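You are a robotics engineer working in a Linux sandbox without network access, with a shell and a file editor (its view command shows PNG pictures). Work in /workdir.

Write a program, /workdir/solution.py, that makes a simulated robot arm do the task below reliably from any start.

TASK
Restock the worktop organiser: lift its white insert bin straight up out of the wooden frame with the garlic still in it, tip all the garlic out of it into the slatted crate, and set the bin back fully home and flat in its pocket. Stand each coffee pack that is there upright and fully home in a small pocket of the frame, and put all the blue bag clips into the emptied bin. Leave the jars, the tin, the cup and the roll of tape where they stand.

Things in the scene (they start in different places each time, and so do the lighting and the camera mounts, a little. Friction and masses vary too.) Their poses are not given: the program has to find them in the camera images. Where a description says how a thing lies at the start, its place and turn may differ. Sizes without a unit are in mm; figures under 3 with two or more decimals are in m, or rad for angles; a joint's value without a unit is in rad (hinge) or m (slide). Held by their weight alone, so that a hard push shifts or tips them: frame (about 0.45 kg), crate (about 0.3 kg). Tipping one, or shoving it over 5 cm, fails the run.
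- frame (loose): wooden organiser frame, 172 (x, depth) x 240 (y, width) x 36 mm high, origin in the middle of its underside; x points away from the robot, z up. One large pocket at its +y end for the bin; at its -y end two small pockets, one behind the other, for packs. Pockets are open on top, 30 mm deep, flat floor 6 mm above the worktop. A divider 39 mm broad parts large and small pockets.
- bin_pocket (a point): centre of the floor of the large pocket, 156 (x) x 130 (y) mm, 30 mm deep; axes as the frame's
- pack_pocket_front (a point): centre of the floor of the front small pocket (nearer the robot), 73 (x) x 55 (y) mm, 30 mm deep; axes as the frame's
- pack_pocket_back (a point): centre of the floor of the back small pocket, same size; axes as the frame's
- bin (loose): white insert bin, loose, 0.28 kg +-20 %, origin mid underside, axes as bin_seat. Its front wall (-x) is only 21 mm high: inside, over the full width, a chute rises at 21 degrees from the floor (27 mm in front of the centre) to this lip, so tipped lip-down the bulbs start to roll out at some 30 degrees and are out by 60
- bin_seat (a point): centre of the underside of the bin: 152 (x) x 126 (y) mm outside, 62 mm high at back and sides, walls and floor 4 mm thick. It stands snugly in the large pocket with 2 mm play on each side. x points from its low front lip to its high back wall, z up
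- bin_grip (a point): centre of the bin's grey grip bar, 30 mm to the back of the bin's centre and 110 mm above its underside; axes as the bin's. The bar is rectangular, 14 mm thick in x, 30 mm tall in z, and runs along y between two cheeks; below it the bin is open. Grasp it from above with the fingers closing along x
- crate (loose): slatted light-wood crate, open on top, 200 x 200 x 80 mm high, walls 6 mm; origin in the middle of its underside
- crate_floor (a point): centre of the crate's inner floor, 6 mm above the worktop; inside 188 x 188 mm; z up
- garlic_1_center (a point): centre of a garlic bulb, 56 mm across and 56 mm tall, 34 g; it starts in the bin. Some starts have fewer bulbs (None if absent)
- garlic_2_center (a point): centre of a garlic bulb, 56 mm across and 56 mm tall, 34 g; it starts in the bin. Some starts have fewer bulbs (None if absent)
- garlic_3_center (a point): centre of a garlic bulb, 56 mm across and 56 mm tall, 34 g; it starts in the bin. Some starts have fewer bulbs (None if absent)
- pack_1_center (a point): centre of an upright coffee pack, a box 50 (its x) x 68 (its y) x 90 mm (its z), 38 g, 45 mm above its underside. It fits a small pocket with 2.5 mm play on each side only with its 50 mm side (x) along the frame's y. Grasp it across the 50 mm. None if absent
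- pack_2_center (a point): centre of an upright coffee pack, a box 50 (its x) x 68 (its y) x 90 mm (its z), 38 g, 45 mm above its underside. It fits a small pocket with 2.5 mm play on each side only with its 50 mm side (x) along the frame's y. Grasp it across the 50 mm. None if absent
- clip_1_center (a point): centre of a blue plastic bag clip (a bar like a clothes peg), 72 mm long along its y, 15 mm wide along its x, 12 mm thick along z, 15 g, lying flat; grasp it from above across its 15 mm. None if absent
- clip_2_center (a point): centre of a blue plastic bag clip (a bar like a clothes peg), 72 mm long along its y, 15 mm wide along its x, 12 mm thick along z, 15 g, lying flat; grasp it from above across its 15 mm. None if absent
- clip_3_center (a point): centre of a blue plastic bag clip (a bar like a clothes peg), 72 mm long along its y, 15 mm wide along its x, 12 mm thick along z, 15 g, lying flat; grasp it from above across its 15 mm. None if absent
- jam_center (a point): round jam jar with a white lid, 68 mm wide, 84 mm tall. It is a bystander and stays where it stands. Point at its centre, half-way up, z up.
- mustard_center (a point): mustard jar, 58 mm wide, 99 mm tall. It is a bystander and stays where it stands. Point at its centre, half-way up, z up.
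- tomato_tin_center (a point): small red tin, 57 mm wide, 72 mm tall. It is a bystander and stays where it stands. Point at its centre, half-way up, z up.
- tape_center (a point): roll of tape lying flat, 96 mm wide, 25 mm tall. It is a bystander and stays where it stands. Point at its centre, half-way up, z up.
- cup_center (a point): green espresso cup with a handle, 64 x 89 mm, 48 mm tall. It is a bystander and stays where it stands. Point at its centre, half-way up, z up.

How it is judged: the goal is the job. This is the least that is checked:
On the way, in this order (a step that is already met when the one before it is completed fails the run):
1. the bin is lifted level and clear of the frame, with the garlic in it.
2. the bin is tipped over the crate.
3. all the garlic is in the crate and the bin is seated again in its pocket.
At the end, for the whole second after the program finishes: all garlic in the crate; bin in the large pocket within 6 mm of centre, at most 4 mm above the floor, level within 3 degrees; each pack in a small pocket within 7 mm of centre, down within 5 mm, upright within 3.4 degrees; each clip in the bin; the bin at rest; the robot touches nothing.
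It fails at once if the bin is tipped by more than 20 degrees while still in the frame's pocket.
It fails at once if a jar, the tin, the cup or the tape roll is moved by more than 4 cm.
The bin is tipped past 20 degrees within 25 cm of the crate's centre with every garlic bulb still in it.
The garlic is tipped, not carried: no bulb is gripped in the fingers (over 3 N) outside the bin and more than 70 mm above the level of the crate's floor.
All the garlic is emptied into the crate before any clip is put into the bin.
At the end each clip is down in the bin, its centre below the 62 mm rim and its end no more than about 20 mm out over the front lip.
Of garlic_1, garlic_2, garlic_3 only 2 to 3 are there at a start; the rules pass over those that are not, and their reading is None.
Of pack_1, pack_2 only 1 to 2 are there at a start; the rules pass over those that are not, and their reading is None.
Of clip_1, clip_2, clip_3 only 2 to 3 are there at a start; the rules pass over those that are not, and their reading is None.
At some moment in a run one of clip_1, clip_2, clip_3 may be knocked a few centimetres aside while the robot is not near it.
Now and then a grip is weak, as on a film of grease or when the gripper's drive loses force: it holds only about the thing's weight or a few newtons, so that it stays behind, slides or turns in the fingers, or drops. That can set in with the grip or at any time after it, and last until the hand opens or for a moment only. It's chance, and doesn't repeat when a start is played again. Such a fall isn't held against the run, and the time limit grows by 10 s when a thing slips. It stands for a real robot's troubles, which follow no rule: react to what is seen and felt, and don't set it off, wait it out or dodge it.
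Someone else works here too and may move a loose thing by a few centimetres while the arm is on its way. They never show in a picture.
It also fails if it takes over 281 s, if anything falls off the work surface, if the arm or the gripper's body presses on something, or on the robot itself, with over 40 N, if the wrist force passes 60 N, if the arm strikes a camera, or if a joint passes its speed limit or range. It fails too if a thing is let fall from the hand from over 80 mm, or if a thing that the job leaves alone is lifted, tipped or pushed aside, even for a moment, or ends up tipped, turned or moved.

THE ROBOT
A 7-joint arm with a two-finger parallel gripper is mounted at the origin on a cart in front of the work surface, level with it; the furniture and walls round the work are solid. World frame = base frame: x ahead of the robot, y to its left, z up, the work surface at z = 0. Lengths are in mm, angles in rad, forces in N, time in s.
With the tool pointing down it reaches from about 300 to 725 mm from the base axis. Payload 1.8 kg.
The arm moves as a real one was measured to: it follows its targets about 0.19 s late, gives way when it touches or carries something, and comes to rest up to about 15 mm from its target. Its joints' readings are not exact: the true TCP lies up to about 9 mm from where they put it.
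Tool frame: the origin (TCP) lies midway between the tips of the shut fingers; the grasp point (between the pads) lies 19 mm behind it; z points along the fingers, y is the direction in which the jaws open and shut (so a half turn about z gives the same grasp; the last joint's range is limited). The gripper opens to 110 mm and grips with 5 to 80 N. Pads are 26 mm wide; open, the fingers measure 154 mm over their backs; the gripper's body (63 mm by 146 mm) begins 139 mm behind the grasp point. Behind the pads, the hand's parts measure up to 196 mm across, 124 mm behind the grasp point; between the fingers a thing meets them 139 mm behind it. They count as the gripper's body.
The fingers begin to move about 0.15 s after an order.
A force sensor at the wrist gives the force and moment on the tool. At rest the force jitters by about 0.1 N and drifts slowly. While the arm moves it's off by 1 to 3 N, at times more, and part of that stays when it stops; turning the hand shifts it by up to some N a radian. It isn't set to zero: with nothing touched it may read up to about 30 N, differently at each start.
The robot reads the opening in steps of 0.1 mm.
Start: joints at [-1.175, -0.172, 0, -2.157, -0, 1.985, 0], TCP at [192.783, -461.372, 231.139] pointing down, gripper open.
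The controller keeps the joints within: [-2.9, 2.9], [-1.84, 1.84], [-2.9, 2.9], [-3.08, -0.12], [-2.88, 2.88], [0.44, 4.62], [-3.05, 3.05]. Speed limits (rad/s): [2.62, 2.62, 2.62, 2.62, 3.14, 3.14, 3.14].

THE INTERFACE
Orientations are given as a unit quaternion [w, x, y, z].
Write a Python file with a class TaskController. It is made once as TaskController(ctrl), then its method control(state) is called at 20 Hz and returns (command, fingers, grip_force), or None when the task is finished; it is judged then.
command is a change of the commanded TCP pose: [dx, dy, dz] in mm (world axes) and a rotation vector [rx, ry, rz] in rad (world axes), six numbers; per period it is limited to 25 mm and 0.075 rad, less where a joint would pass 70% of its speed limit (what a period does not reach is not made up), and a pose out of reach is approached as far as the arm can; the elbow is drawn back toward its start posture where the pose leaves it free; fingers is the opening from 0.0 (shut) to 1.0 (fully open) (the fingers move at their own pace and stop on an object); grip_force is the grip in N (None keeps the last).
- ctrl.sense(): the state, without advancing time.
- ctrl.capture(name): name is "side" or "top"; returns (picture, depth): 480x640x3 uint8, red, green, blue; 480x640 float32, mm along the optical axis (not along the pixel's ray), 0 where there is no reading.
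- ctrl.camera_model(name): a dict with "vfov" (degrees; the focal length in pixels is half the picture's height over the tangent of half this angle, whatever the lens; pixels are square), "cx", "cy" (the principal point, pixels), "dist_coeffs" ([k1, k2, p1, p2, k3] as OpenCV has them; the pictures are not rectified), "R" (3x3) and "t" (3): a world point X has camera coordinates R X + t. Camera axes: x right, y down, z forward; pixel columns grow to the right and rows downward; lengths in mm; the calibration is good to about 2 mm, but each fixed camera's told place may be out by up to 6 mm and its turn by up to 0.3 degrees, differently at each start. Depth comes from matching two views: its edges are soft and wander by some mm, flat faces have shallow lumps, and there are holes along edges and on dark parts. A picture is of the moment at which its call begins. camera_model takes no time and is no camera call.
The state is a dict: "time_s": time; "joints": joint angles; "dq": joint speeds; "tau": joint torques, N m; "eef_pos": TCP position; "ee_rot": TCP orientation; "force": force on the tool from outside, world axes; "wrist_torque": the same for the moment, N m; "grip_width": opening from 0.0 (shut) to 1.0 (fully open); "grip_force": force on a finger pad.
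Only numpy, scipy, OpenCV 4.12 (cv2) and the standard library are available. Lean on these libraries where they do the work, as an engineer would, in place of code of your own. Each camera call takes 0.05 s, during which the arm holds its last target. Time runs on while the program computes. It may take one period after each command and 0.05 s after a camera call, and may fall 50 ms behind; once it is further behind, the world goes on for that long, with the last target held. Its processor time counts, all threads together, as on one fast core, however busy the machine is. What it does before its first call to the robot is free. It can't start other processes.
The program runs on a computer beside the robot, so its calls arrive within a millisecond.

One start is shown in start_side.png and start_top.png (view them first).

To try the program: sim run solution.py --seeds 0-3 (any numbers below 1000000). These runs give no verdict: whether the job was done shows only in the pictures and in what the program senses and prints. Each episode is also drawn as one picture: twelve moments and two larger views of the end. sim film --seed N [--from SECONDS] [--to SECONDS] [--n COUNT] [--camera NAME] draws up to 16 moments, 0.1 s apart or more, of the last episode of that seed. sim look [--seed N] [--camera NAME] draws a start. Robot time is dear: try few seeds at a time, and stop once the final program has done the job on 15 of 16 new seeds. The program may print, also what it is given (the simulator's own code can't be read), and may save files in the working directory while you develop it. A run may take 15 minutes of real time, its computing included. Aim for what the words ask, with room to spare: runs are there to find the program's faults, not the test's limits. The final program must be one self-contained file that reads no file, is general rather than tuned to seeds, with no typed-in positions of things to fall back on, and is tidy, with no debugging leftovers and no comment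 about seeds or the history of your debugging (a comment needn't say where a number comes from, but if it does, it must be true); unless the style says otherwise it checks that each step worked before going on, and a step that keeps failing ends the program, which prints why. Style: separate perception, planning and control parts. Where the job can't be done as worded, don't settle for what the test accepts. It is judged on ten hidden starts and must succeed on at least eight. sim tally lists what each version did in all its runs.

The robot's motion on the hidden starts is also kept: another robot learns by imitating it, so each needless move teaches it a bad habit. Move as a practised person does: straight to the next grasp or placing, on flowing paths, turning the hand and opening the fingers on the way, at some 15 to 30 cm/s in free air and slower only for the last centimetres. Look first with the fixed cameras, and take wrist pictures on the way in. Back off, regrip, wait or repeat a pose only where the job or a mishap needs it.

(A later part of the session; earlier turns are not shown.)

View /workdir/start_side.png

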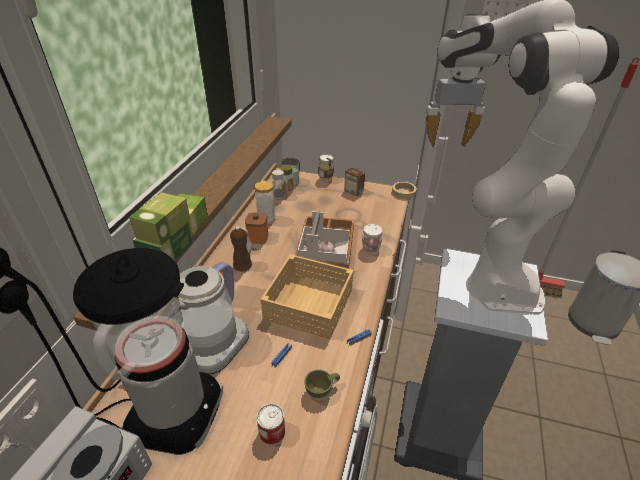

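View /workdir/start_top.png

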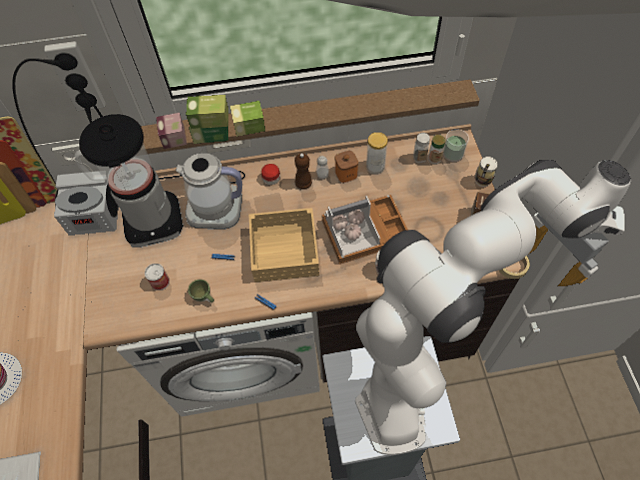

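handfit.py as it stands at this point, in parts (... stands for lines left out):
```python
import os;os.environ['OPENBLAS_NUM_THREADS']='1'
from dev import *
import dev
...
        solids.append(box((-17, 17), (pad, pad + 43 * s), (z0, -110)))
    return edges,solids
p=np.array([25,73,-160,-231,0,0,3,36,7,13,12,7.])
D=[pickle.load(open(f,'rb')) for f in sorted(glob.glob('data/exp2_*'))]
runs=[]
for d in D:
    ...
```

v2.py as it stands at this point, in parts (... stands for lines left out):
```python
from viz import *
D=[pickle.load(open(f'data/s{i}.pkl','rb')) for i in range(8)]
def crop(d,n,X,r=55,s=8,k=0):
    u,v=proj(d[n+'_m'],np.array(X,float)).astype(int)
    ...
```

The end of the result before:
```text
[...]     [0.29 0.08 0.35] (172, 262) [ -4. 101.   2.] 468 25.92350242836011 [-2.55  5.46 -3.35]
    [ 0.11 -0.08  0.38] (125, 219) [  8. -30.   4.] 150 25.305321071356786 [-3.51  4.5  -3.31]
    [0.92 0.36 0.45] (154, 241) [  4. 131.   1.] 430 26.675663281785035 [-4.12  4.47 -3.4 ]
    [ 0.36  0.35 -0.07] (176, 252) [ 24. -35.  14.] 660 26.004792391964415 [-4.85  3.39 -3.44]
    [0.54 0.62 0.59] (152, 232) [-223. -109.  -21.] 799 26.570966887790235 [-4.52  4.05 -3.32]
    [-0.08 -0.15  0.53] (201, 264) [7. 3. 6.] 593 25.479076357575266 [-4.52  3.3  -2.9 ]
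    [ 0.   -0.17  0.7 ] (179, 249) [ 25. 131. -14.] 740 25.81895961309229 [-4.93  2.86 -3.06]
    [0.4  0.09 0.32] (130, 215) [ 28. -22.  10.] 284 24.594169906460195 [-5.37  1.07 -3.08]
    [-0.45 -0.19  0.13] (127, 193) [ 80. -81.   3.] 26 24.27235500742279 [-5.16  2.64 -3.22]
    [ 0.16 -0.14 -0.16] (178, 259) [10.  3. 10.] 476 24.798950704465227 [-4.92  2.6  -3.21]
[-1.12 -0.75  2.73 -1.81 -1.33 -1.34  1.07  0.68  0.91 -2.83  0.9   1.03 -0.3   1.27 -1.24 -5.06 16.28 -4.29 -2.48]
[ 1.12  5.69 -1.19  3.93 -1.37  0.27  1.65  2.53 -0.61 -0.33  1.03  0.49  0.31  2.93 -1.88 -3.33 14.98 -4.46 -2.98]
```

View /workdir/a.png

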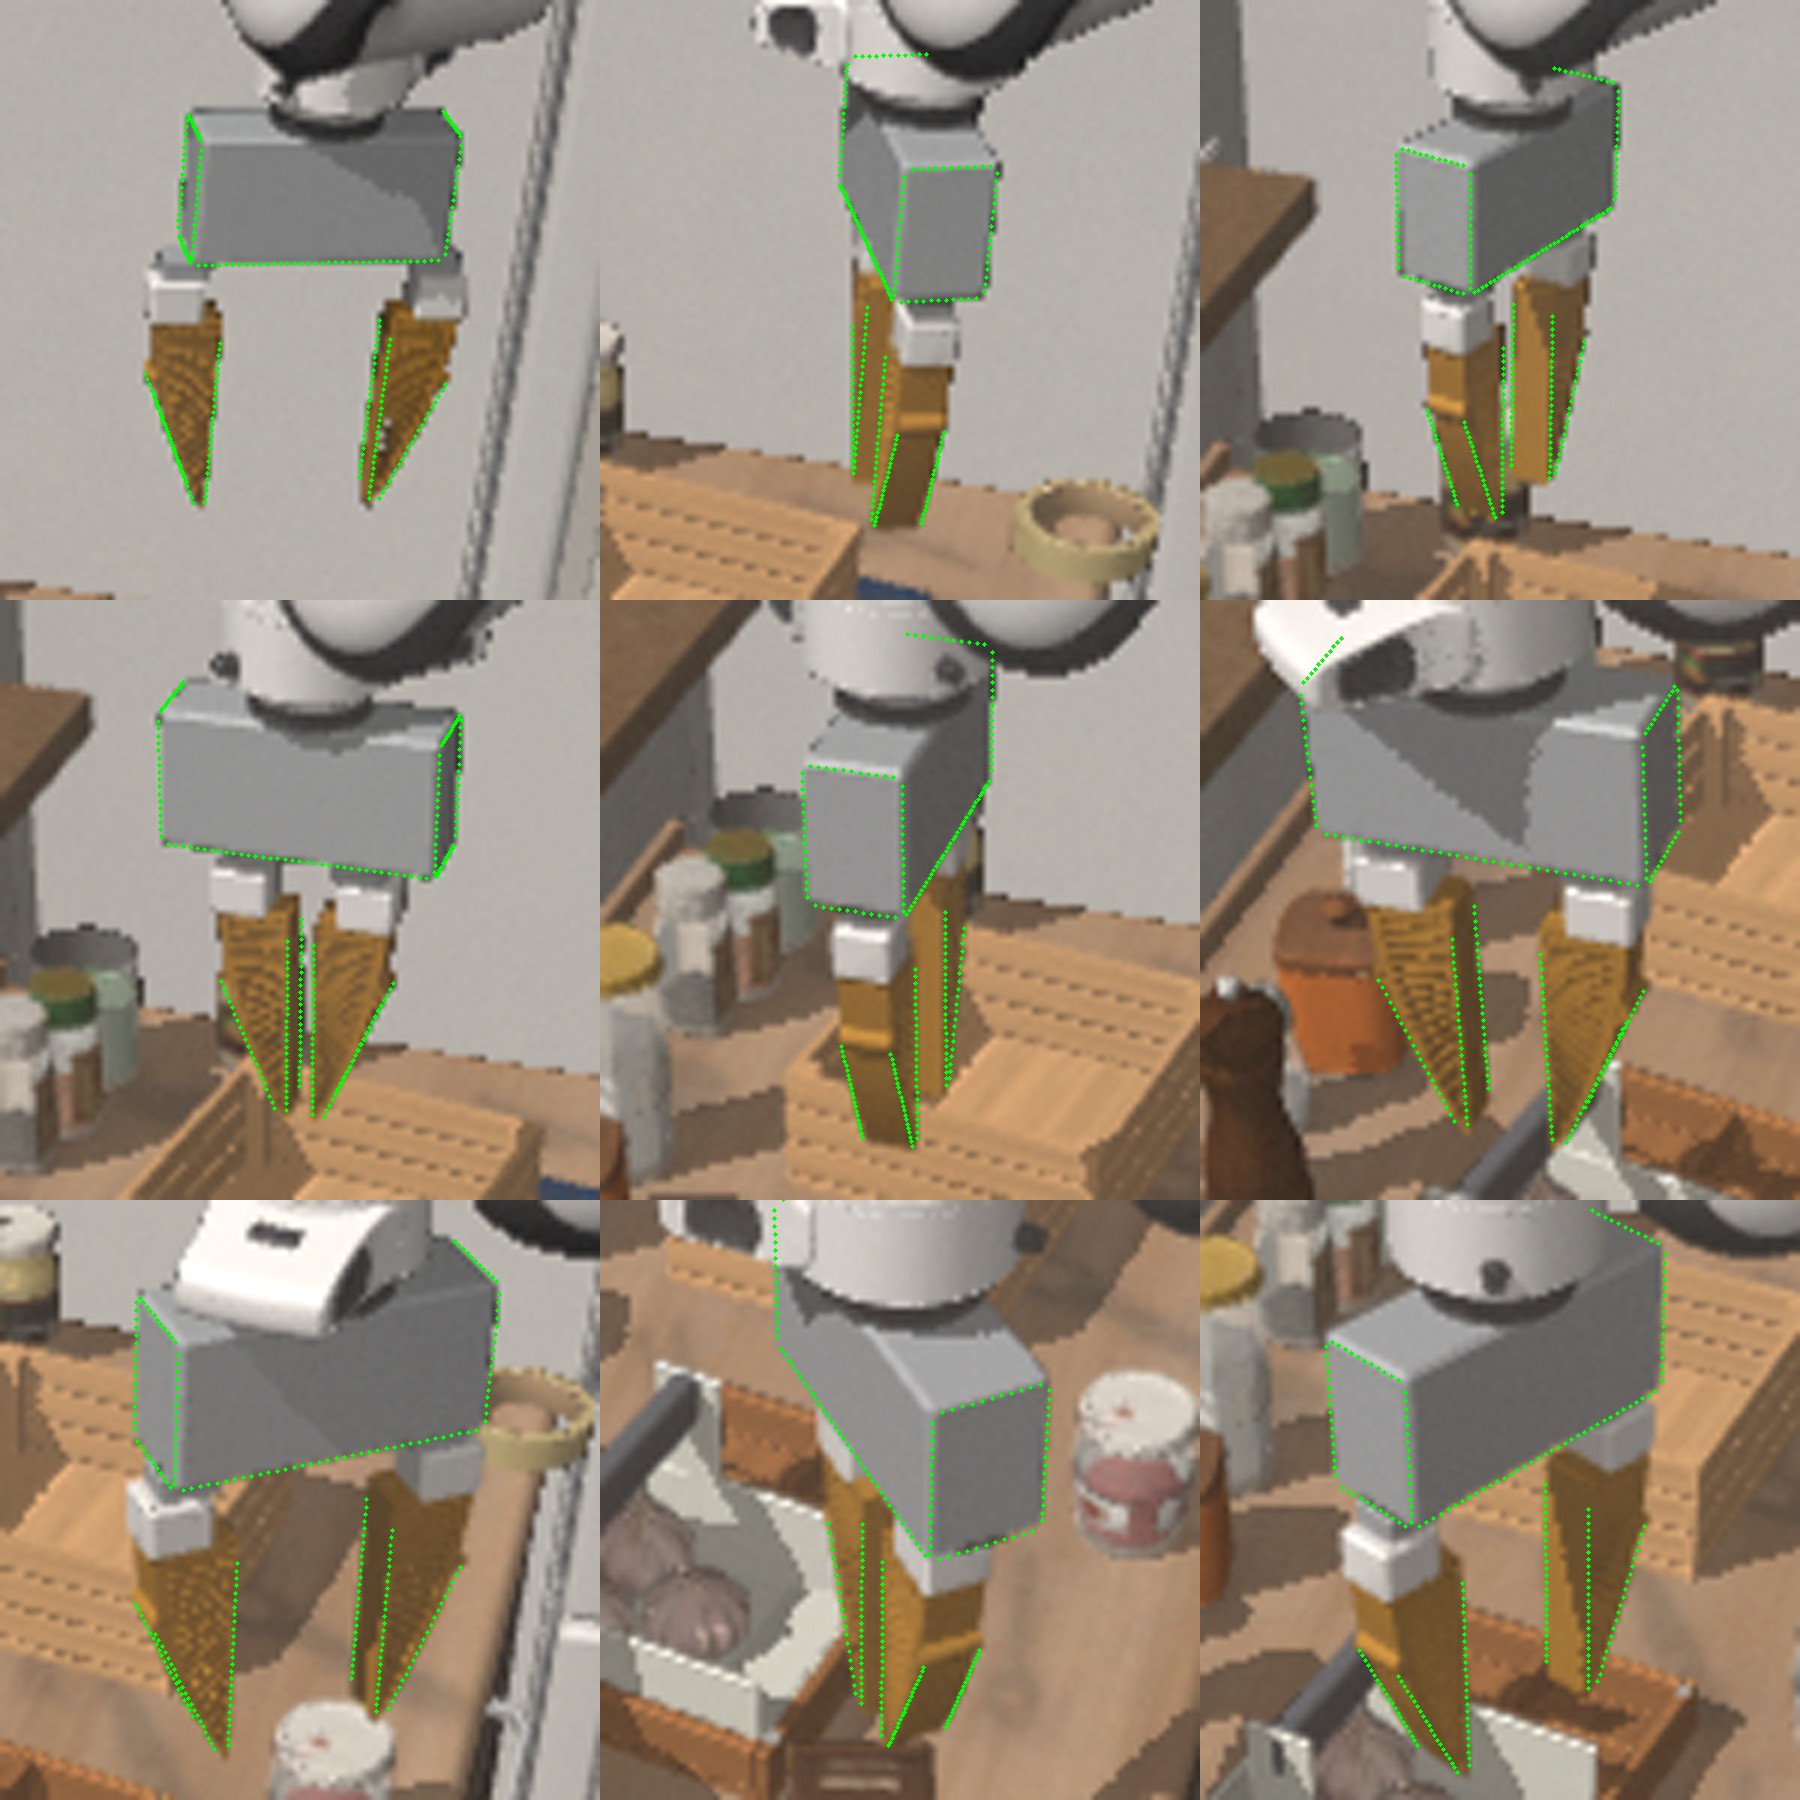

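```bash
cd /workdir; df -h . | tail -1; python3 - <<'E'
s=open('src/1_geometry.py').read()
a=s.index("def hand_shape");b=s.index("FRAME, BIN, CRATE")
s=s[:a]+'''@lru_cache(maxsize=None)
def hand_shape(opening):
    x, y, front, rear = 23.2, 73, -157.5, -227
    edges = chain((-x, -y, front), (x, -y, front), (x, y, front), (-x, y, front), (-x, -y, front))
    solids = [box((-x, x), (-y, y), (rear, front))]
    for s in -1, 1:
        pad, tip, back = (s * (opening / 2 + thickness) for thickness in (0.3, 5.6, 39))
        edges += chain((-x, y * s, front), (-x, y * s, rear), (x, y * s, rear), (x, y * s, front))
        for side in -13, 13:
            edges += [Edge((side, pad, 0), (side, pad, -110)), Edge((side, tip, 0), (side, back, -80))]
        solids.append(np.vstack([box((-13, 13), (pad, tip), (0,)), box((-13, 13), (pad, back), (-80, -110))]))
        solids.append(box((-17, 17), (pad, pad + 43 * s), (front, -110)))
    return Shape(edges, solids, 5)


'''+s[b:]
s=s.replace("namedtuple\n\n","namedtuple\nfrom functools import lru_cache\n\n",1)
s=s.replace('''def pack_shape():
    size = (-25, 25), (-34, 34), (0, PACK_HEIGHT)
    return Shape(wall_edges(*size), [box(*size)], 4, dark=True)
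''','''def dark_block(*size):
    """A box with its origin at its centre, known by its dark outline."""
    sides = [(-length / 2, length / 2) for length in size]
    return Shape(wall_edges(*sides), [box(*sides)], 4, dark=True)
''').replace("FRAME, BIN, CRATE, PACK = frame_shape(), bin_shape(), crate_shape(), pack_shape()","FRAME, BIN, CRATE = frame_shape(), bin_shape(), crate_shape()\nPACK, CLIP = dark_block(PACK_WIDTH, 68, PACK_HEIGHT), dark_block(CLIP_WIDTH, 72, 12)")
open('src/1_geometry.py','w').write(s)

s=open('src/2_vision.py').read()
s=s.replace("self.correct(np.zeros(6))","self.correct(np.zeros(7))").replace('''    def correct(self, twist):
        self.pose = displaced(self.told_pose, twist)
''','''    def correct(self, errors):
        self.pose, self.depth_scale = displaced(self.told_pose, errors[:6]), 1 + errors[6]
''').replace("hand_shape(opening)","hand_shape(round(opening))").replace("* depth[sound, None])","* depth[sound, None] * self.camera.depth_scale)")
s=s.replace('''self.camera, self.depth, self.joints = camera, depth, np.array(joints)''','''self.camera, self.joints = camera, np.array(joints)''')
s=s.replace('''"camera points gradients residuals weights")''','''"camera points gradients residuals weights from_depth", defaults=[False])''').replace("scan.rows()[1:]","scan.rows()[1:5]")
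a=s.index("class Calibration")
s=s[:a]+'''def plane_rows(camera, points, normal, offsets, spread):
    """Depth points that lie the offsets off a plane; together they are good to the spread."""
    mm_per_unit = 10
    weights = np.full(len(points), (mm_per_unit / spread) ** 2 / (len(points) + 50))
    return Rows(camera, points, np.tile(normal / mm_per_unit, (len(points), 1)), offsets / mm_per_unit, weights, True)


class Calibration:
    """A running estimate of the errors of both cameras (pose, depth scale) and of the seven joint readings."""
    CAMERA_SPREAD = [3.5] * 3 + [0.003] * 3 + [0.004]
    JOINT_SPREAD = [0.003, 0.003, 0.003, 0.003, 0.006, 0.004, 0.004]
    USUAL_JOINT_ERRORS = [0.001, 0.003, -0.001, -0.0045, 0.0155, -0.0035, -0.0025]
    JOINTS, SIZE = slice(14, 21), 21

    def __init__(self, cameras):
        self.cameras = cameras
        self.errors = np.r_[np.zeros(14), self.USUAL_JOINT_ERRORS]
        self.information = np.diag(1 / np.square(self.CAMERA_SPREAD * 2 + self.JOINT_SPREAD))

    @property
    def joint_errors(self):
        return self.errors[self.JOINTS]

    def hand_pose(self, joints):
        return kinematics(joints + self.joint_errors)[0]

    def absorb(self, row_sets, pose, freedom, joints=None):
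        """Learn from measurements of a thing whose pose has the given freedom; with joints, it is the hand."""
        n, blocks = self.SIZE, []
        for rows in row_sets:
            block = np.zeros((len(rows.points), n + 6))
            block[:, n:] = twist_jacobian(rows.points, rows.gradients, pose[:3, 3])
            first, eye = 7 * rows.camera.index, rows.camera.eye
            block[:, first:first + 6] = -twist_jacobian(rows.points, rows.gradients, eye)
            if rows.from_depth:
                block[:, first + 6] = -(rows.gradients * (rows.points - eye)).sum(1)
            if joints is not None:
                block[:, self.JOINTS] = block[:, n:] @ kinematics(joints)[1]
            blocks.append(block)
        prior = np.diag(np.r_[np.zeros(n), 1 / np.square(freedom)])
        prior[:n, :n] = self.information
        step, information = robust_solve(np.vstack(blocks), np.concatenate([r.residuals for r in row_sets]),
                                         np.concatenate([r.weights for r in row_sets]), prior, 0)
        self.information = np.linalg.inv(np.linalg.inv(information)[:n, :n])
        self.errors += step[:n]
        for camera in self.cameras:
            camera.correct(self.errors[7 * camera.index:7 * camera.index + 7])


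'''
s=s.replace('''        shifts = twist_jacobian(self.points, self.gradients, centre) @ twists.T
        columns = np.clip((shifts - self.offsets[0]) / self.STEP + 0.5, 0, len(self.offsets) - 1).astype(np.intp)
        return np.take_along_axis(self.strength / (self.strength + 30), columns, axis=1).sum(0)
''','''        if not len(self.points):
            return np.zeros(len(twists))
        jacobian = np.float32(twist_jacobian(self.points, self.gradients, centre) / self.STEP)
        columns = jacobian @ np.float32(twists.T) + len(self.offsets) // 2
        rows = np.repeat(np.arange(len(columns), dtype=np.float32)[:, None], len(twists), axis=1)
        return cv2.remap(np.float32(self.strength / (self.strength + 30)), columns, rows, cv2.INTER_NEAREST).sum(0)
''')
open('src/2_vision.py','w').write(s)
s=open('src/5_control.py').read()
s=s.replace("self.calibration.true_joints(self.joints)","self.joints + self.calibration.joint_errors").replace("self.calibration.errors[12:]","self.calibration.joint_errors").replace(" + 0.35 * bounded","").replace("RAMP = 0.5","RAMP = 0.6")
s=s.replace("Trajectory(self.commanded)",'Trajectory(calibration.hand_pose(state["joints"]))').replace("self.integral, self.reading_error = np.zeros((2, 6))","self.integral, self.reading_error = np.zeros(6), twist_between(self.commanded, self.path.pose(0))")
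open('src/5_control.py','w').write(s)
E
cat > src/3_scene.py <<'E'
# =============================================================================
# Perception: finding and following the things
# =============================================================================

# The part of the worktop that is mapped, and the arm's reach over it.
AREA_LOW, AREA_HIGH = np.array([270.0, -560.0]), np.array([800.0, 640.0])
REACH = 735.0
CELL = 5.0
GRID = tuple(((AREA_HIGH - AREA_LOW) / CELL).astype(int))
CELL_CENTRES = np.c_[AREA_LOW + CELL * (np.indices(GRID).reshape(2, -1).T + 0.5), np.zeros(np.prod(GRID))]


def cells_of(points):
    return tuple(np.clip((points[:, :2] - AREA_LOW) // CELL, 0, np.array(GRID) - 1).astype(int).T)


def height_map(points):
    heights = np.zeros(GRID, np.float32)
    np.maximum.at(heights, cells_of(points), np.float32(points[:, 2]))
    heights[[0, -1]] = heights[:, [0, -1]] = 0
    return heights


def disc(radius):
    size = 2 * round(radius / CELL) + 1
    return cv2.getStructuringElement(cv2.MORPH_ELLIPSE, (size, size))


def clusters(points, least):
    """Index arrays of the groups of at least so many points that touch when seen from above."""
    occupied = np.zeros(GRID, np.uint8)
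    occupied[cells_of(points)] = 1
    labels = cv2.connectedComponents(cv2.dilate(occupied, np.ones((2, 2))))[1][cells_of(points)]
    return [np.flatnonzero(labels == label) for label in np.flatnonzero(np.bincount(labels) >= least)]


def merged_cloud(views, z_low, z_high):
    clouds = [view.cloud(np.r_[AREA_LOW, z_low], np.r_[AREA_HIGH, z_high]) for view in views]
    return [np.vstack(part) for part in zip(*clouds)]


def outline_matches(points, model, yaws, bands):
    """The likeliest places of a model on the worktop, from its outline in each band of height."""
    half = 36

    def layer(rows, columns, size):
        image = np.zeros(size, np.float32)
        image[rows, columns] = 1
        return cv2.GaussianBlur(cv2.dilate(image, np.ones((2, 2))), None, 1.0)

    layers = [layer(*cells_of(points[(points[:, 2] > low) & (points[:, 2] < high)]), GRID) for low, high in bands]
    found = []
    for yaw in yaws:
        turned, score = apply(make_pose(yaw=yaw), model), 0
        for (low, high), image in zip(bands, layers):
            part = turned[(turned[:, 2] > low) & (turned[:, 2] < high)]
            template = layer(*(np.round(part[:, :2] / CELL).astype(int) + half).T, (2 * half + 1,) * 2)
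            template -= cv2.GaussianBlur(template, None, 4.0)
            score += cv2.filter2D(image, -1, template / np.linalg.norm(template), borderType=cv2.BORDER_CONSTANT)
        found.append((score.max(), make_pose(CELL_CENTRES[score.argmax()], yaw)))
    return [pose for _, pose in sorted(found, key=lambda match: -match[0])[:3]]


def best_fit(sights, shape, guesses, twists, freedom=ON_WORKTOP):
    pose, _ = max((search_pose(sights, shape, guess, twists) for guess in guesses), key=lambda found: found[1])
    return refine_pose(sights, shape, pose, freedom)


def is_blue(hsv):
    return cv2.inRange(hsv, (98, 105, 45), (116, 255, 255))


class Thing:
    """A shape with its latest pose; in the hand, its pose in tool axes as well."""

    def __init__(self, shape, pose):
        self.shape, self.pose = shape, pose
        self.in_hand = None
        self.match = 0.0


class Scene:
    """What is known of the worktop, kept up to date from pairs of views."""
    NEARBY = twist_grid((16, 9), (16, 9), FIXED, FIXED, FIXED, (0.08, 7))
    SHOVED = twist_grid((48, 25), (48, 25), FIXED, FIXED, FIXED, (0.12, 7))
    PACK_SHOVED = twist_grid((48, 25), (48, 25), FIXED, FIXED, FIXED, (0.2, 5))
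    HAND_FREEDOM = [0.4] * 3 + [0.001] * 3

    def __init__(self, calibration):
        self.calibration = calibration
        self.frame = self.bin = self.crate = None
        self.packs, self.clips, self.views = [], [], []
        self.bin_is_home = True
        self.unseen = np.ones(len(CELL_CENTRES), bool)
        self.fixtures = np.zeros((0, 3))

    def things(self):
        return [thing for thing in (self.frame, self.bin, self.crate, *self.packs) if thing]

    def pose_in(self, view, thing):
        return thing.pose if thing.in_hand is None else self.calibration.hand_pose(view.joints) @ thing.in_hand

    def sights(self, *targets):
        """Each view with the known things that may hide the targets in it."""
        return [(view, [(view.hand_shape, self.calibration.hand_pose(view.joints))]
                 + [(t.shape, self.pose_in(view, t)) for t in self.things() if t not in targets])
                for view in self.views]

    def survey(self, views):
        """Find everything from scratch."""
        self.views = views
        self._calibrate_on_worktop()
        points, _ = merged_cloud(views, 15, 140)
        organiser = np.vstack([FRAME.points, apply(BIN_POCKET, BIN.points)])
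        guesses = outline_matches(points, organiser, np.arange(-0.9, 0.91, 0.1), [(18, 48), (50, 80), (100, 140)])
        self.frame = self._acquire("frame", FRAME, guesses)
        self.bin = Thing(BIN, self.frame.pose @ BIN_POCKET)
        guesses = outline_matches(points, CRATE.points, np.arange(-0.8, 0.8, 0.1), [(50, 90)])
        self.crate = self._acquire("crate", CRATE, guesses)
        self._calibrate_on_hand(views[0], twist_grid((12, 9), (12, 9), (12, 9), FIXED, FIXED, FIXED))
        self.packs = self.new_packs()
        self.update(views)
        points, _ = merged_cloud(views, 16, 200)
        points = points[self._unexplained(points, 16)]
        crowded = cKDTree(points).query(points, k=5, distance_upper_bound=11)[0][:, -1] < 11
        self.fixtures = points[crowded]

    def update(self, views, calibrate=True):
        """Follow every known thing in a new pair of views."""
        self.views = views
        self._follow(self.frame, self.SHOVED, [self.bin] if self.bin_is_home else [])
        self._follow(self.crate, self.SHOVED)
        if self.bin_is_home:
            play = [1.5, 1.5, 1e-3, 1e-6, 1e-6, 0.012]
            self.bin.pose = refine_pose(self.sights(self.bin), BIN, self.frame.pose @ BIN_POCKET, play).pose
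        for pack in self.packs:
            if pack.in_hand is None:
                self._follow(pack, self.PACK_SHOVED)
        self._find_clips()
        for view in views:
            self._calibrate_on_hand(view)
            self.unseen[self.unseen] = ~view.unblocked(CELL_CENTRES[self.unseen], 30)
        if self.frame.match > 0.6:
            rows = [EdgeScan(v, FRAME, self.frame.pose, screens, 2).rows() for v, screens in self.sights(self.frame)]
            # A standing thing shows the same errors in every picture, so a repeated look counts for little.
            self.calibration.absorb([r._replace(weights=r.weights / 8) for r in rows], self.frame.pose, ON_WORKTOP)

    def _calibrate_on_worktop(self):
        for view in self.views:
            points, _ = view.cloud(np.r_[AREA_LOW + 60, -25], np.r_[AREA_HIGH - 60, 25])
            points = points[np.abs(points[:, 2] - np.median(points[:, 2])) < 8][::15]
            self.calibration.absorb([plane_rows(view.camera, points, UP, points[:, 2], 0.6)], np.eye(4), [1e-6] * 6)

    def _calibrate_on_hand(self, view, search=None):
        pose = seen_at = self.calibration.hand_pose(view.joints)
        screens = [(t.shape, self.pose_in(view, t)) for t in self.things()]
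        if search is not None:
            seen_at, _ = search_pose([(view, screens)], view.hand_shape, pose, search)
        edges = EdgeScan(view, view.hand_shape, seen_at, screens, 2.5).rows()
        edges = edges._replace(residuals=edges.residuals + edges.gradients @ (seen_at - pose)[:3, 3])
        side = np.sign(apply(inverse(pose), view.camera.eye)[0])
        face = apply(pose, (24.5 * side, 0, -192))
        points, _ = view.cloud(face - 70, face + 70)
        local = (points - face) @ pose[:3, :3]
        on_face = np.all(np.abs(local) < (14, 55, 22), axis=1)
        depths = plane_rows(view.camera, points[on_face], side * pose[:3, 0], side * local[on_face, 0], 2.0)
        self.calibration.absorb([edges, depths], pose, self.HAND_FREEDOM, view.joints)

    def _acquire(self, name, shape, guesses):
        """Fit a large thing in each view alone, and bring the cameras to agree on it."""
        fits = [(sight, best_fit([sight], shape, guesses, self.NEARBY)) for sight in self.sights()]
        fits = [(sight, fit) for sight, fit in fits if fit.matched > max(30, 0.4 * fit.visible)]
        if not fits:
            raise Failure(f"the {name} was not found")
        pose, row_sets = max((fit for _, fit in fits), key=lambda fit: fit.matched).pose, []
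        for (view, screens), fit in fits:
            rows = EdgeScan(view, shape, fit.pose, screens, 2).rows()
            shift = twist_jacobian(rows.points, rows.gradients, pose[:3, 3]) @ twist_between(pose, fit.pose)
            row_sets.append(rows._replace(residuals=rows.residuals + shift))
        self.calibration.absorb(row_sets, pose, ON_WORKTOP)
        return Thing(shape, best_fit(self.sights(), shape, [pose], self.NEARBY).pose)

    def _follow(self, thing, wide_search, riders=()):
        """Refit a standing thing; if it no longer fits as it did, look for it further round."""
        sights = self.sights(thing)
        fit = refine_pose(sights, thing.shape, thing.pose, ON_WORKTOP / 4)
        if fit.matched < max(0.6, 0.88 * thing.match) * fit.visible:
            moved = best_fit(self.sights(thing, *riders), thing.shape, [thing.pose], wide_search)
            if moved.matched > 1.15 * fit.matched + 5:
                fit = moved
        thing.match = fit.matched / (fit.visible + 5)
        if fit.matched >= 25:
            thing.pose = fit.pose

    def _unexplained(self, points, margin):
        """Which points belong to none of the known things."""
        free = np.ones(len(points), bool)
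        for thing in self.things():
            local, corners = apply(inverse(thing.pose), points), thing.shape.corners
            free &= np.any((local < corners.min(0) - margin) | (local > corners.max(0) + margin), axis=1)
        return free

    def new_packs(self):
        """Upright packs that are not known yet: brown tops at a pack's height, with a pack's outline."""
        points, hsv = merged_cloud(self.views, PACK_HEIGHT - 16, PACK_HEIGHT + 12)
        brown = ((hsv[:, 0] < 19) | (hsv[:, 0] > 170)) & (hsv[:, 1] > 55) & (hsv[:, 2] < 175)
        points = points[brown & self._unexplained(points, 12)]
        packs = []
        for group in clusters(points, 45):
            centre = np.r_[np.median(points[group, :2], axis=0), PACK_HEIGHT / 2]
            if np.linalg.norm(centre[:2]) < REACH:
                guesses = [make_pose(centre, yaw) for yaw in np.arange(0, np.pi, 0.2)]
                fit = best_fit(self.sights(), PACK, guesses, self.NEARBY)
                if fit.matched > max(25, 0.5 * fit.visible):
                    packs.append(Thing(PACK, fit.pose))
        return packs

    def _blue_points(self, view):
        """The blue pixels outside the bin and the hand: their rows, columns and measured places."""
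        rows, columns = np.nonzero(is_blue(view.hsv))
        camera = view.camera
        points = apply(camera.pose, camera.rays[rows, columns] * view.smooth_depth[rows, columns, None]
                       * camera.depth_scale)
        keep = np.all((points > np.r_[AREA_LOW, -25]) & (points < np.r_[AREA_HIGH, 110]), axis=1)
        keep &= np.any(np.abs(apply(inverse(self.bin.pose), points) - (-5, 0, 25)) > (82, 64, 45), axis=1)
        return rows[keep], columns[keep], points[keep]

    def _find_clips(self):
        """Replace the list of loose clips by those seen, keeping those whose place is hidden."""
        found = []
        for view in self.views:
            rows, columns, points = self._blue_points(view)
            for group in clusters(view.camera.onto_level(rows, columns, 6), 14):
                height = np.median(points[group, 2]) - 3
                height = height if height > 20 else 6.0
                flat = view.camera.onto_level(rows[group], columns[group], height)[:, :2]
                mean, axes = cv2.PCACompute(flat, None)
                along = (flat - mean) @ axes[0]
                centre = mean[0] + axes[0] * (along.min() + along.max()) / 2
                if np.linalg.norm(centre) < REACH:
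                    clip = Thing(CLIP, make_pose(np.r_[centre, height], np.arctan2(-axes[0, 0], axes[0, 1])))
                    clip.match = min(np.ptp(along) / 66, 1)
                    found.append(clip)
        for old in self.clips:
            spine = apply(old.pose, [(0, y, 6) for y in (-30, 0, 30)])
            if not any(self._in_plain_sight(sight, spine) for sight in self.sights()):
                old.match = min(old.match, 0.9)
                found.append(old)
        self.clips = []
        for clip in sorted(found, key=lambda clip: -clip.match):
            same = [c for c in self.clips if np.all(np.abs(apply(inverse(c.pose), clip.pose[:3, 3])[:2]) < (18, 45))]
            if not same:
                self.clips.append(clip)
            elif clip.match == 1:
                turn = wrap(yaw_of(clip.pose) - yaw_of(same[0].pose), np.pi)
                same[0].pose = displaced(same[0].pose, np.r_[(clip.pose - same[0].pose)[:3, 3], 0, 0, turn] / 2)

    @staticmethod
    def _in_plain_sight(sight, points):
        view, screens = sight
        return view.unblocked(points, 35).all() and not any(
            shape.hides(apply(inverse(pose), points), apply(inverse(pose), view.camera.eye), 0).any()
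            for shape, pose in screens)

    def garlic_area(self, thing, low, high):
        """The most garlic skin, in square mm, that one view shows within a box in the thing's axes."""
        areas = []
        for view in self.views:
            pose = self.pose_in(view, thing)
            corners = apply(pose, box(*zip(low, high)))
            points, hsv = view.cloud(corners.min(0), corners.max(0))
            local = apply(inverse(pose), points)
            pink = ((hsv[:, 0] < 14) | (hsv[:, 0] > 165)) & (hsv[:, 1] > 20) & (hsv[:, 1] < 75)
            count = (pink & np.all((local > low) & (local < high), axis=1)).sum()
            areas.append(count * (view.camera.project(corners)[1].mean() / view.camera.focal) ** 2)
        return max(areas)

    def garlic_in_bin(self):
        return self.garlic_area(self.bin, (-70, -54, 22), (68, 54, 75))

    def garlic_in_crate(self):
        return self.garlic_area(self.crate, (-92, -92, 22), (92, 92, 80))

    def could_hide_a_clip(self):
        """Whether a patch of free worktop within reach has not been seen by either camera."""
        free = (self.heights(20) == 0).ravel() & self._unexplained(CELL_CENTRES, 15)
        patch = (self.unseen & free & (np.linalg.norm(CELL_CENTRES, axis=1) < REACH)).reshape(GRID)
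        return bool(cv2.erode(np.uint8(patch), disc(15), borderValue=0).any())

    def heights(self, margin, without=()):
        """The height of whatever stands within the margin of each cell."""
        standing = [t for t in self.things() + self.clips if t.in_hand is None and t not in without]
        points = np.vstack([self.fixtures] + [apply(t.pose, t.shape.points) for t in standing])
        return cv2.dilate(height_map(points), disc(margin))


E
cat > t2.py <<'E'
import os;os.environ['OPENBLAS_NUM_THREADS']='1'
from dev import *
S=[]
for i in range(8):
    d=pickle.load(open(f'data/s{i}.pkl','rb'));S.append(({n:d[n+'_m'] for n in('side','top')},{n:d[n][0] for n in('side','top')},d['st']))
for f in sorted(glob.glob('data/exp2_*')):
    d=pickle.load(open(f,'rb'));S.append((d['m'],{n:im for n,st,im in d['shots'][:2]},d['shots'][0][1]))
t=[];h=[];b=[]
for m,im,st in S:
    cams=[Camera(n,i,m[n]) for i,n in enumerate(('side','top'))];cal=Calibration(cams);sc=Scene(cal)
    t0=time.time();V=[View(c,*im[c.name],st['joints'],110) for c in cams];t1=time.time();sc.survey(V);t2=time.time();sc.update(V);t3=time.time()
    print('t',np.diff([t0,t1,t2,t3]),'garlic',round(sc.garlic_in_bin()),round(sc.garlic_in_crate()),cal.errors[:14]*([1,1,1,1e3,1e3,1e3,1e3]*2),sc.could_hide_a_clip())
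    print('   ',' | '.join('%s %.0f %.0f %.2f m%.2f'%(n,*x.pose[:2,3],yaw_of(x.pose),x.match) for n,x in [('F',sc.frame),('C',sc.crate)]+[('P',p) for p in sc.packs]+[('c',p) for p in sc.clips]),(inverse(sc.frame.pose@BIN_POCKET)@sc.bin.pose)[:2,3])
    it=[(x.shape,x.pose) for x in sc.things()+sc.clips]
    b+=[overlay(v,it,sc.bin.pose[:3,3]+[0,-20,50],42,11) for v in V]
    h.append(cv2.resize(cv2.applyColorMap(np.uint8(sc.heights(0)[::-1,::-1]*1.25),cv2.COLORMAP_TURBO),None,fx=2.5,fy=2.5,interpolation=0))
mosaic(b[4:12],4,'a.png');mosaic(h,3,'b.png')
E
python3 t2.py
```

View /workdir/a.png

View /workdir/b.png

```text
/dev/vda        252G  2.7G   79G   4% /
t [0.01 0.5  0.06] garlic 3278 0 [ 1.35 -0.39  4.21 -3.13 -2.54 -0.81  0.13 -1.6  -0.07  1.11  0.74  0.92  2.08  1.13] True
    F 562 200 -0.19 m0.84 | C 586 -142 0.09 m0.73 | P 507 -309 1.49 m0.50 | c 394 342 -0.38 m1.00 | c 463 387 0.30 m1.00 [-0.03 -0.21]
t [0.   0.45 0.06] garlic 4177 0 [ 1.46  0.46 -0.74 -0.53  0.44  0.88 -0.36  2.12 -3.68  1.84 -2.56 -1.94  0.18 -0.05] True
    F 519 -97 0.18 m0.61 | C 557 195 -0.04 m0.58 | c 367 -358 0.71 m1.00 | c 434 -294 -1.35 m0.99 [-0.48 -0.07]
t [0.   0.48 0.06] garlic 5494 0 [-0.73 -0.57  3.67 -3.28  1.82 -2.12  4.38  0.02  0.17 -0.85  0.13  1.37  0.38  1.15] True
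    F 551 154 -0.17 m0.85 | C 563 -131 -0.18 m0.70 | P 393 -290 1.40 m0.59 | P 489 -371 0.06 m0.63 | c 325 284 -0.05 m1.00 | c 444 364 -1.81 m1.00 | c 551 385 -0.94 m1.00 [-0.39 -0.47]
t [0.   0.48 0.04] garlic 4863 0 [ 0.1  -3.03 -1.8   3.01  0.54  1.91 -0.43  0.34  1.74 -0.64  2.74 -0.59 -1.76  2.62] True
    F 566 -189 0.03 m0.85 | C 580 117 -0.13 m0.76 | P 384 -342 1.66 m0.74 | c 394 283 -2.32 m1.00 | c 524 494 -0.65 m1.00 | c 490 -387 0.09 m0.93 [-0.4   0.36]
t [0.   0.5  0.07] garlic 3452 0 [-0.13  0.95  1.85 -2.05 -2.2  -2.79 -3.26  2.33 -1.1   6.17  0.5  -2.49  3.18 -2.02] True
    F 619 183 -0.17 m0.80 | C 557 -146 -0.13 m0.68 | P 446 -403 1.69 m0.67 | P 452 258 0.44 m0.52 | c 398 429 0.61 m1.00 | c 405 144 -2.01 m0.97 | c 432 -277 0.73 m0.97 [-0.53  0.81]
t [0.   0.42 0.04] garlic 4893 0 [ 2.59  0.27 -0.8  -2.03  1.36 -1.37 -2.72  0.42  0.16  3.06 -1.41 -1.01  3.42  0.75] True
    F 498 -128 -0.08 m0.77 | C 536 185 -0.18 m0.71 | P 421 -382 2.99 m0.73 | c 373 448 -2.19 m1.00 | c 423 -296 -2.05 m1.00 | c 435 348 -1.89 m1.00 [-0.1  -0.17]
t [0.01 0.52 0.06] garlic 5462 10 [ 1.17 -2.38  0.02 -0.41  2.9   2.83  2.32 -0.17 -0.77 -1.26  2.92 -0.29 -1.94  2.65] False
    F 597 140 -0.05 m0.77 | C 600 -228 -0.07 m0.69 | P 462 371 1.63 m0.61 | P 513 -455 2.73 m0.56 | c 352 280 -0.82 m1.00 | c 395 -312 -2.34 m1.00 [ 0.33 -0.08]
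t [0.   0.53 0.05] garlic 5211 0 [-0.13 -2.3  -0.41  0.07 -0.69 -0.46 -2.73  1.53 -0.18 -0.21 -0.5   2.66 -0.04  1.45] True
    F 561 -183 -0.11 m0.83 | C 491 119 0.13 m0.72 | P 365 -294 2.62 m0.67 | P 358 342 0.32 m0.68 | c 519 418 -0.69 m1.00 | c 382 257 -1.52 m1.00 [-0.27  0.05]
t [0.   0.41 0.04] garlic 5054 0 [-5.   -1.29 -2.39  0.16  2.03 -3.33  3.88  4.06  0.07  0.67 -0.02 -2.77  0.16  2.77] True
    F 550 121 -0.19 m0.77 | C 561 -224 -0.15 m0.61 | c 423 491 0.31 m0.99 [ 0.37 -0.55]
t [0.   0.49 0.05] garlic 4642 0 [ 0.81 -0.57  5.01 -4.77 -1.48 -3.1  -1.17 -2.39  0.46  1.25 -0.43  1.4   1.28  0.4 ] True
    F 606 -148 0.11 m0.80 | C 545 194 0.17 m0.69 | P 404 -360 0.60 m0.68 | c 401 397 -0.18 m1.00 | c 492 -294 0.72 m0.98 [-0.2   0.57]
t [0.   0.54 0.08] garlic 3459 0 [ 1.06 -3.38  0.31 -3.57 -1.81 -1.47 -1.03  0.77 -1.62  2.55 -0.81 -0.58  2.13  2.16] True
    F 573 50 -0.14 m0.73 | C 604 -301 0.14 m0.65 | P 402 455 1.92 m0.53 | P 540 453 2.23 m0.52 | c 420 128 -1.90 m0.92 | c 350 -350 -2.22 m0.88 | c 393 -295 -1.01 m0.84 [ 0.19 -1.02]
t [0.   0.49 0.05] garlic 3100 0 [ 1.55  1.86 -1.99  2.71 -0.15  0.77 -0.03  1.7  -0.41 -1.55  0.41 -0.37  0.84  0.38] True
    F 536 136 0.12 m0.81 | C 556 -276 -0.05 m0.74 | P 373 -290 1.57 m0.67 | P 477 504 0.13 m0.61 | c 351 303 -2.28 m1.00 | c 525 317 -1.13 m0.97 | c 413 -145 -1.30 m0.76 [-0.05 -0.19]
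```

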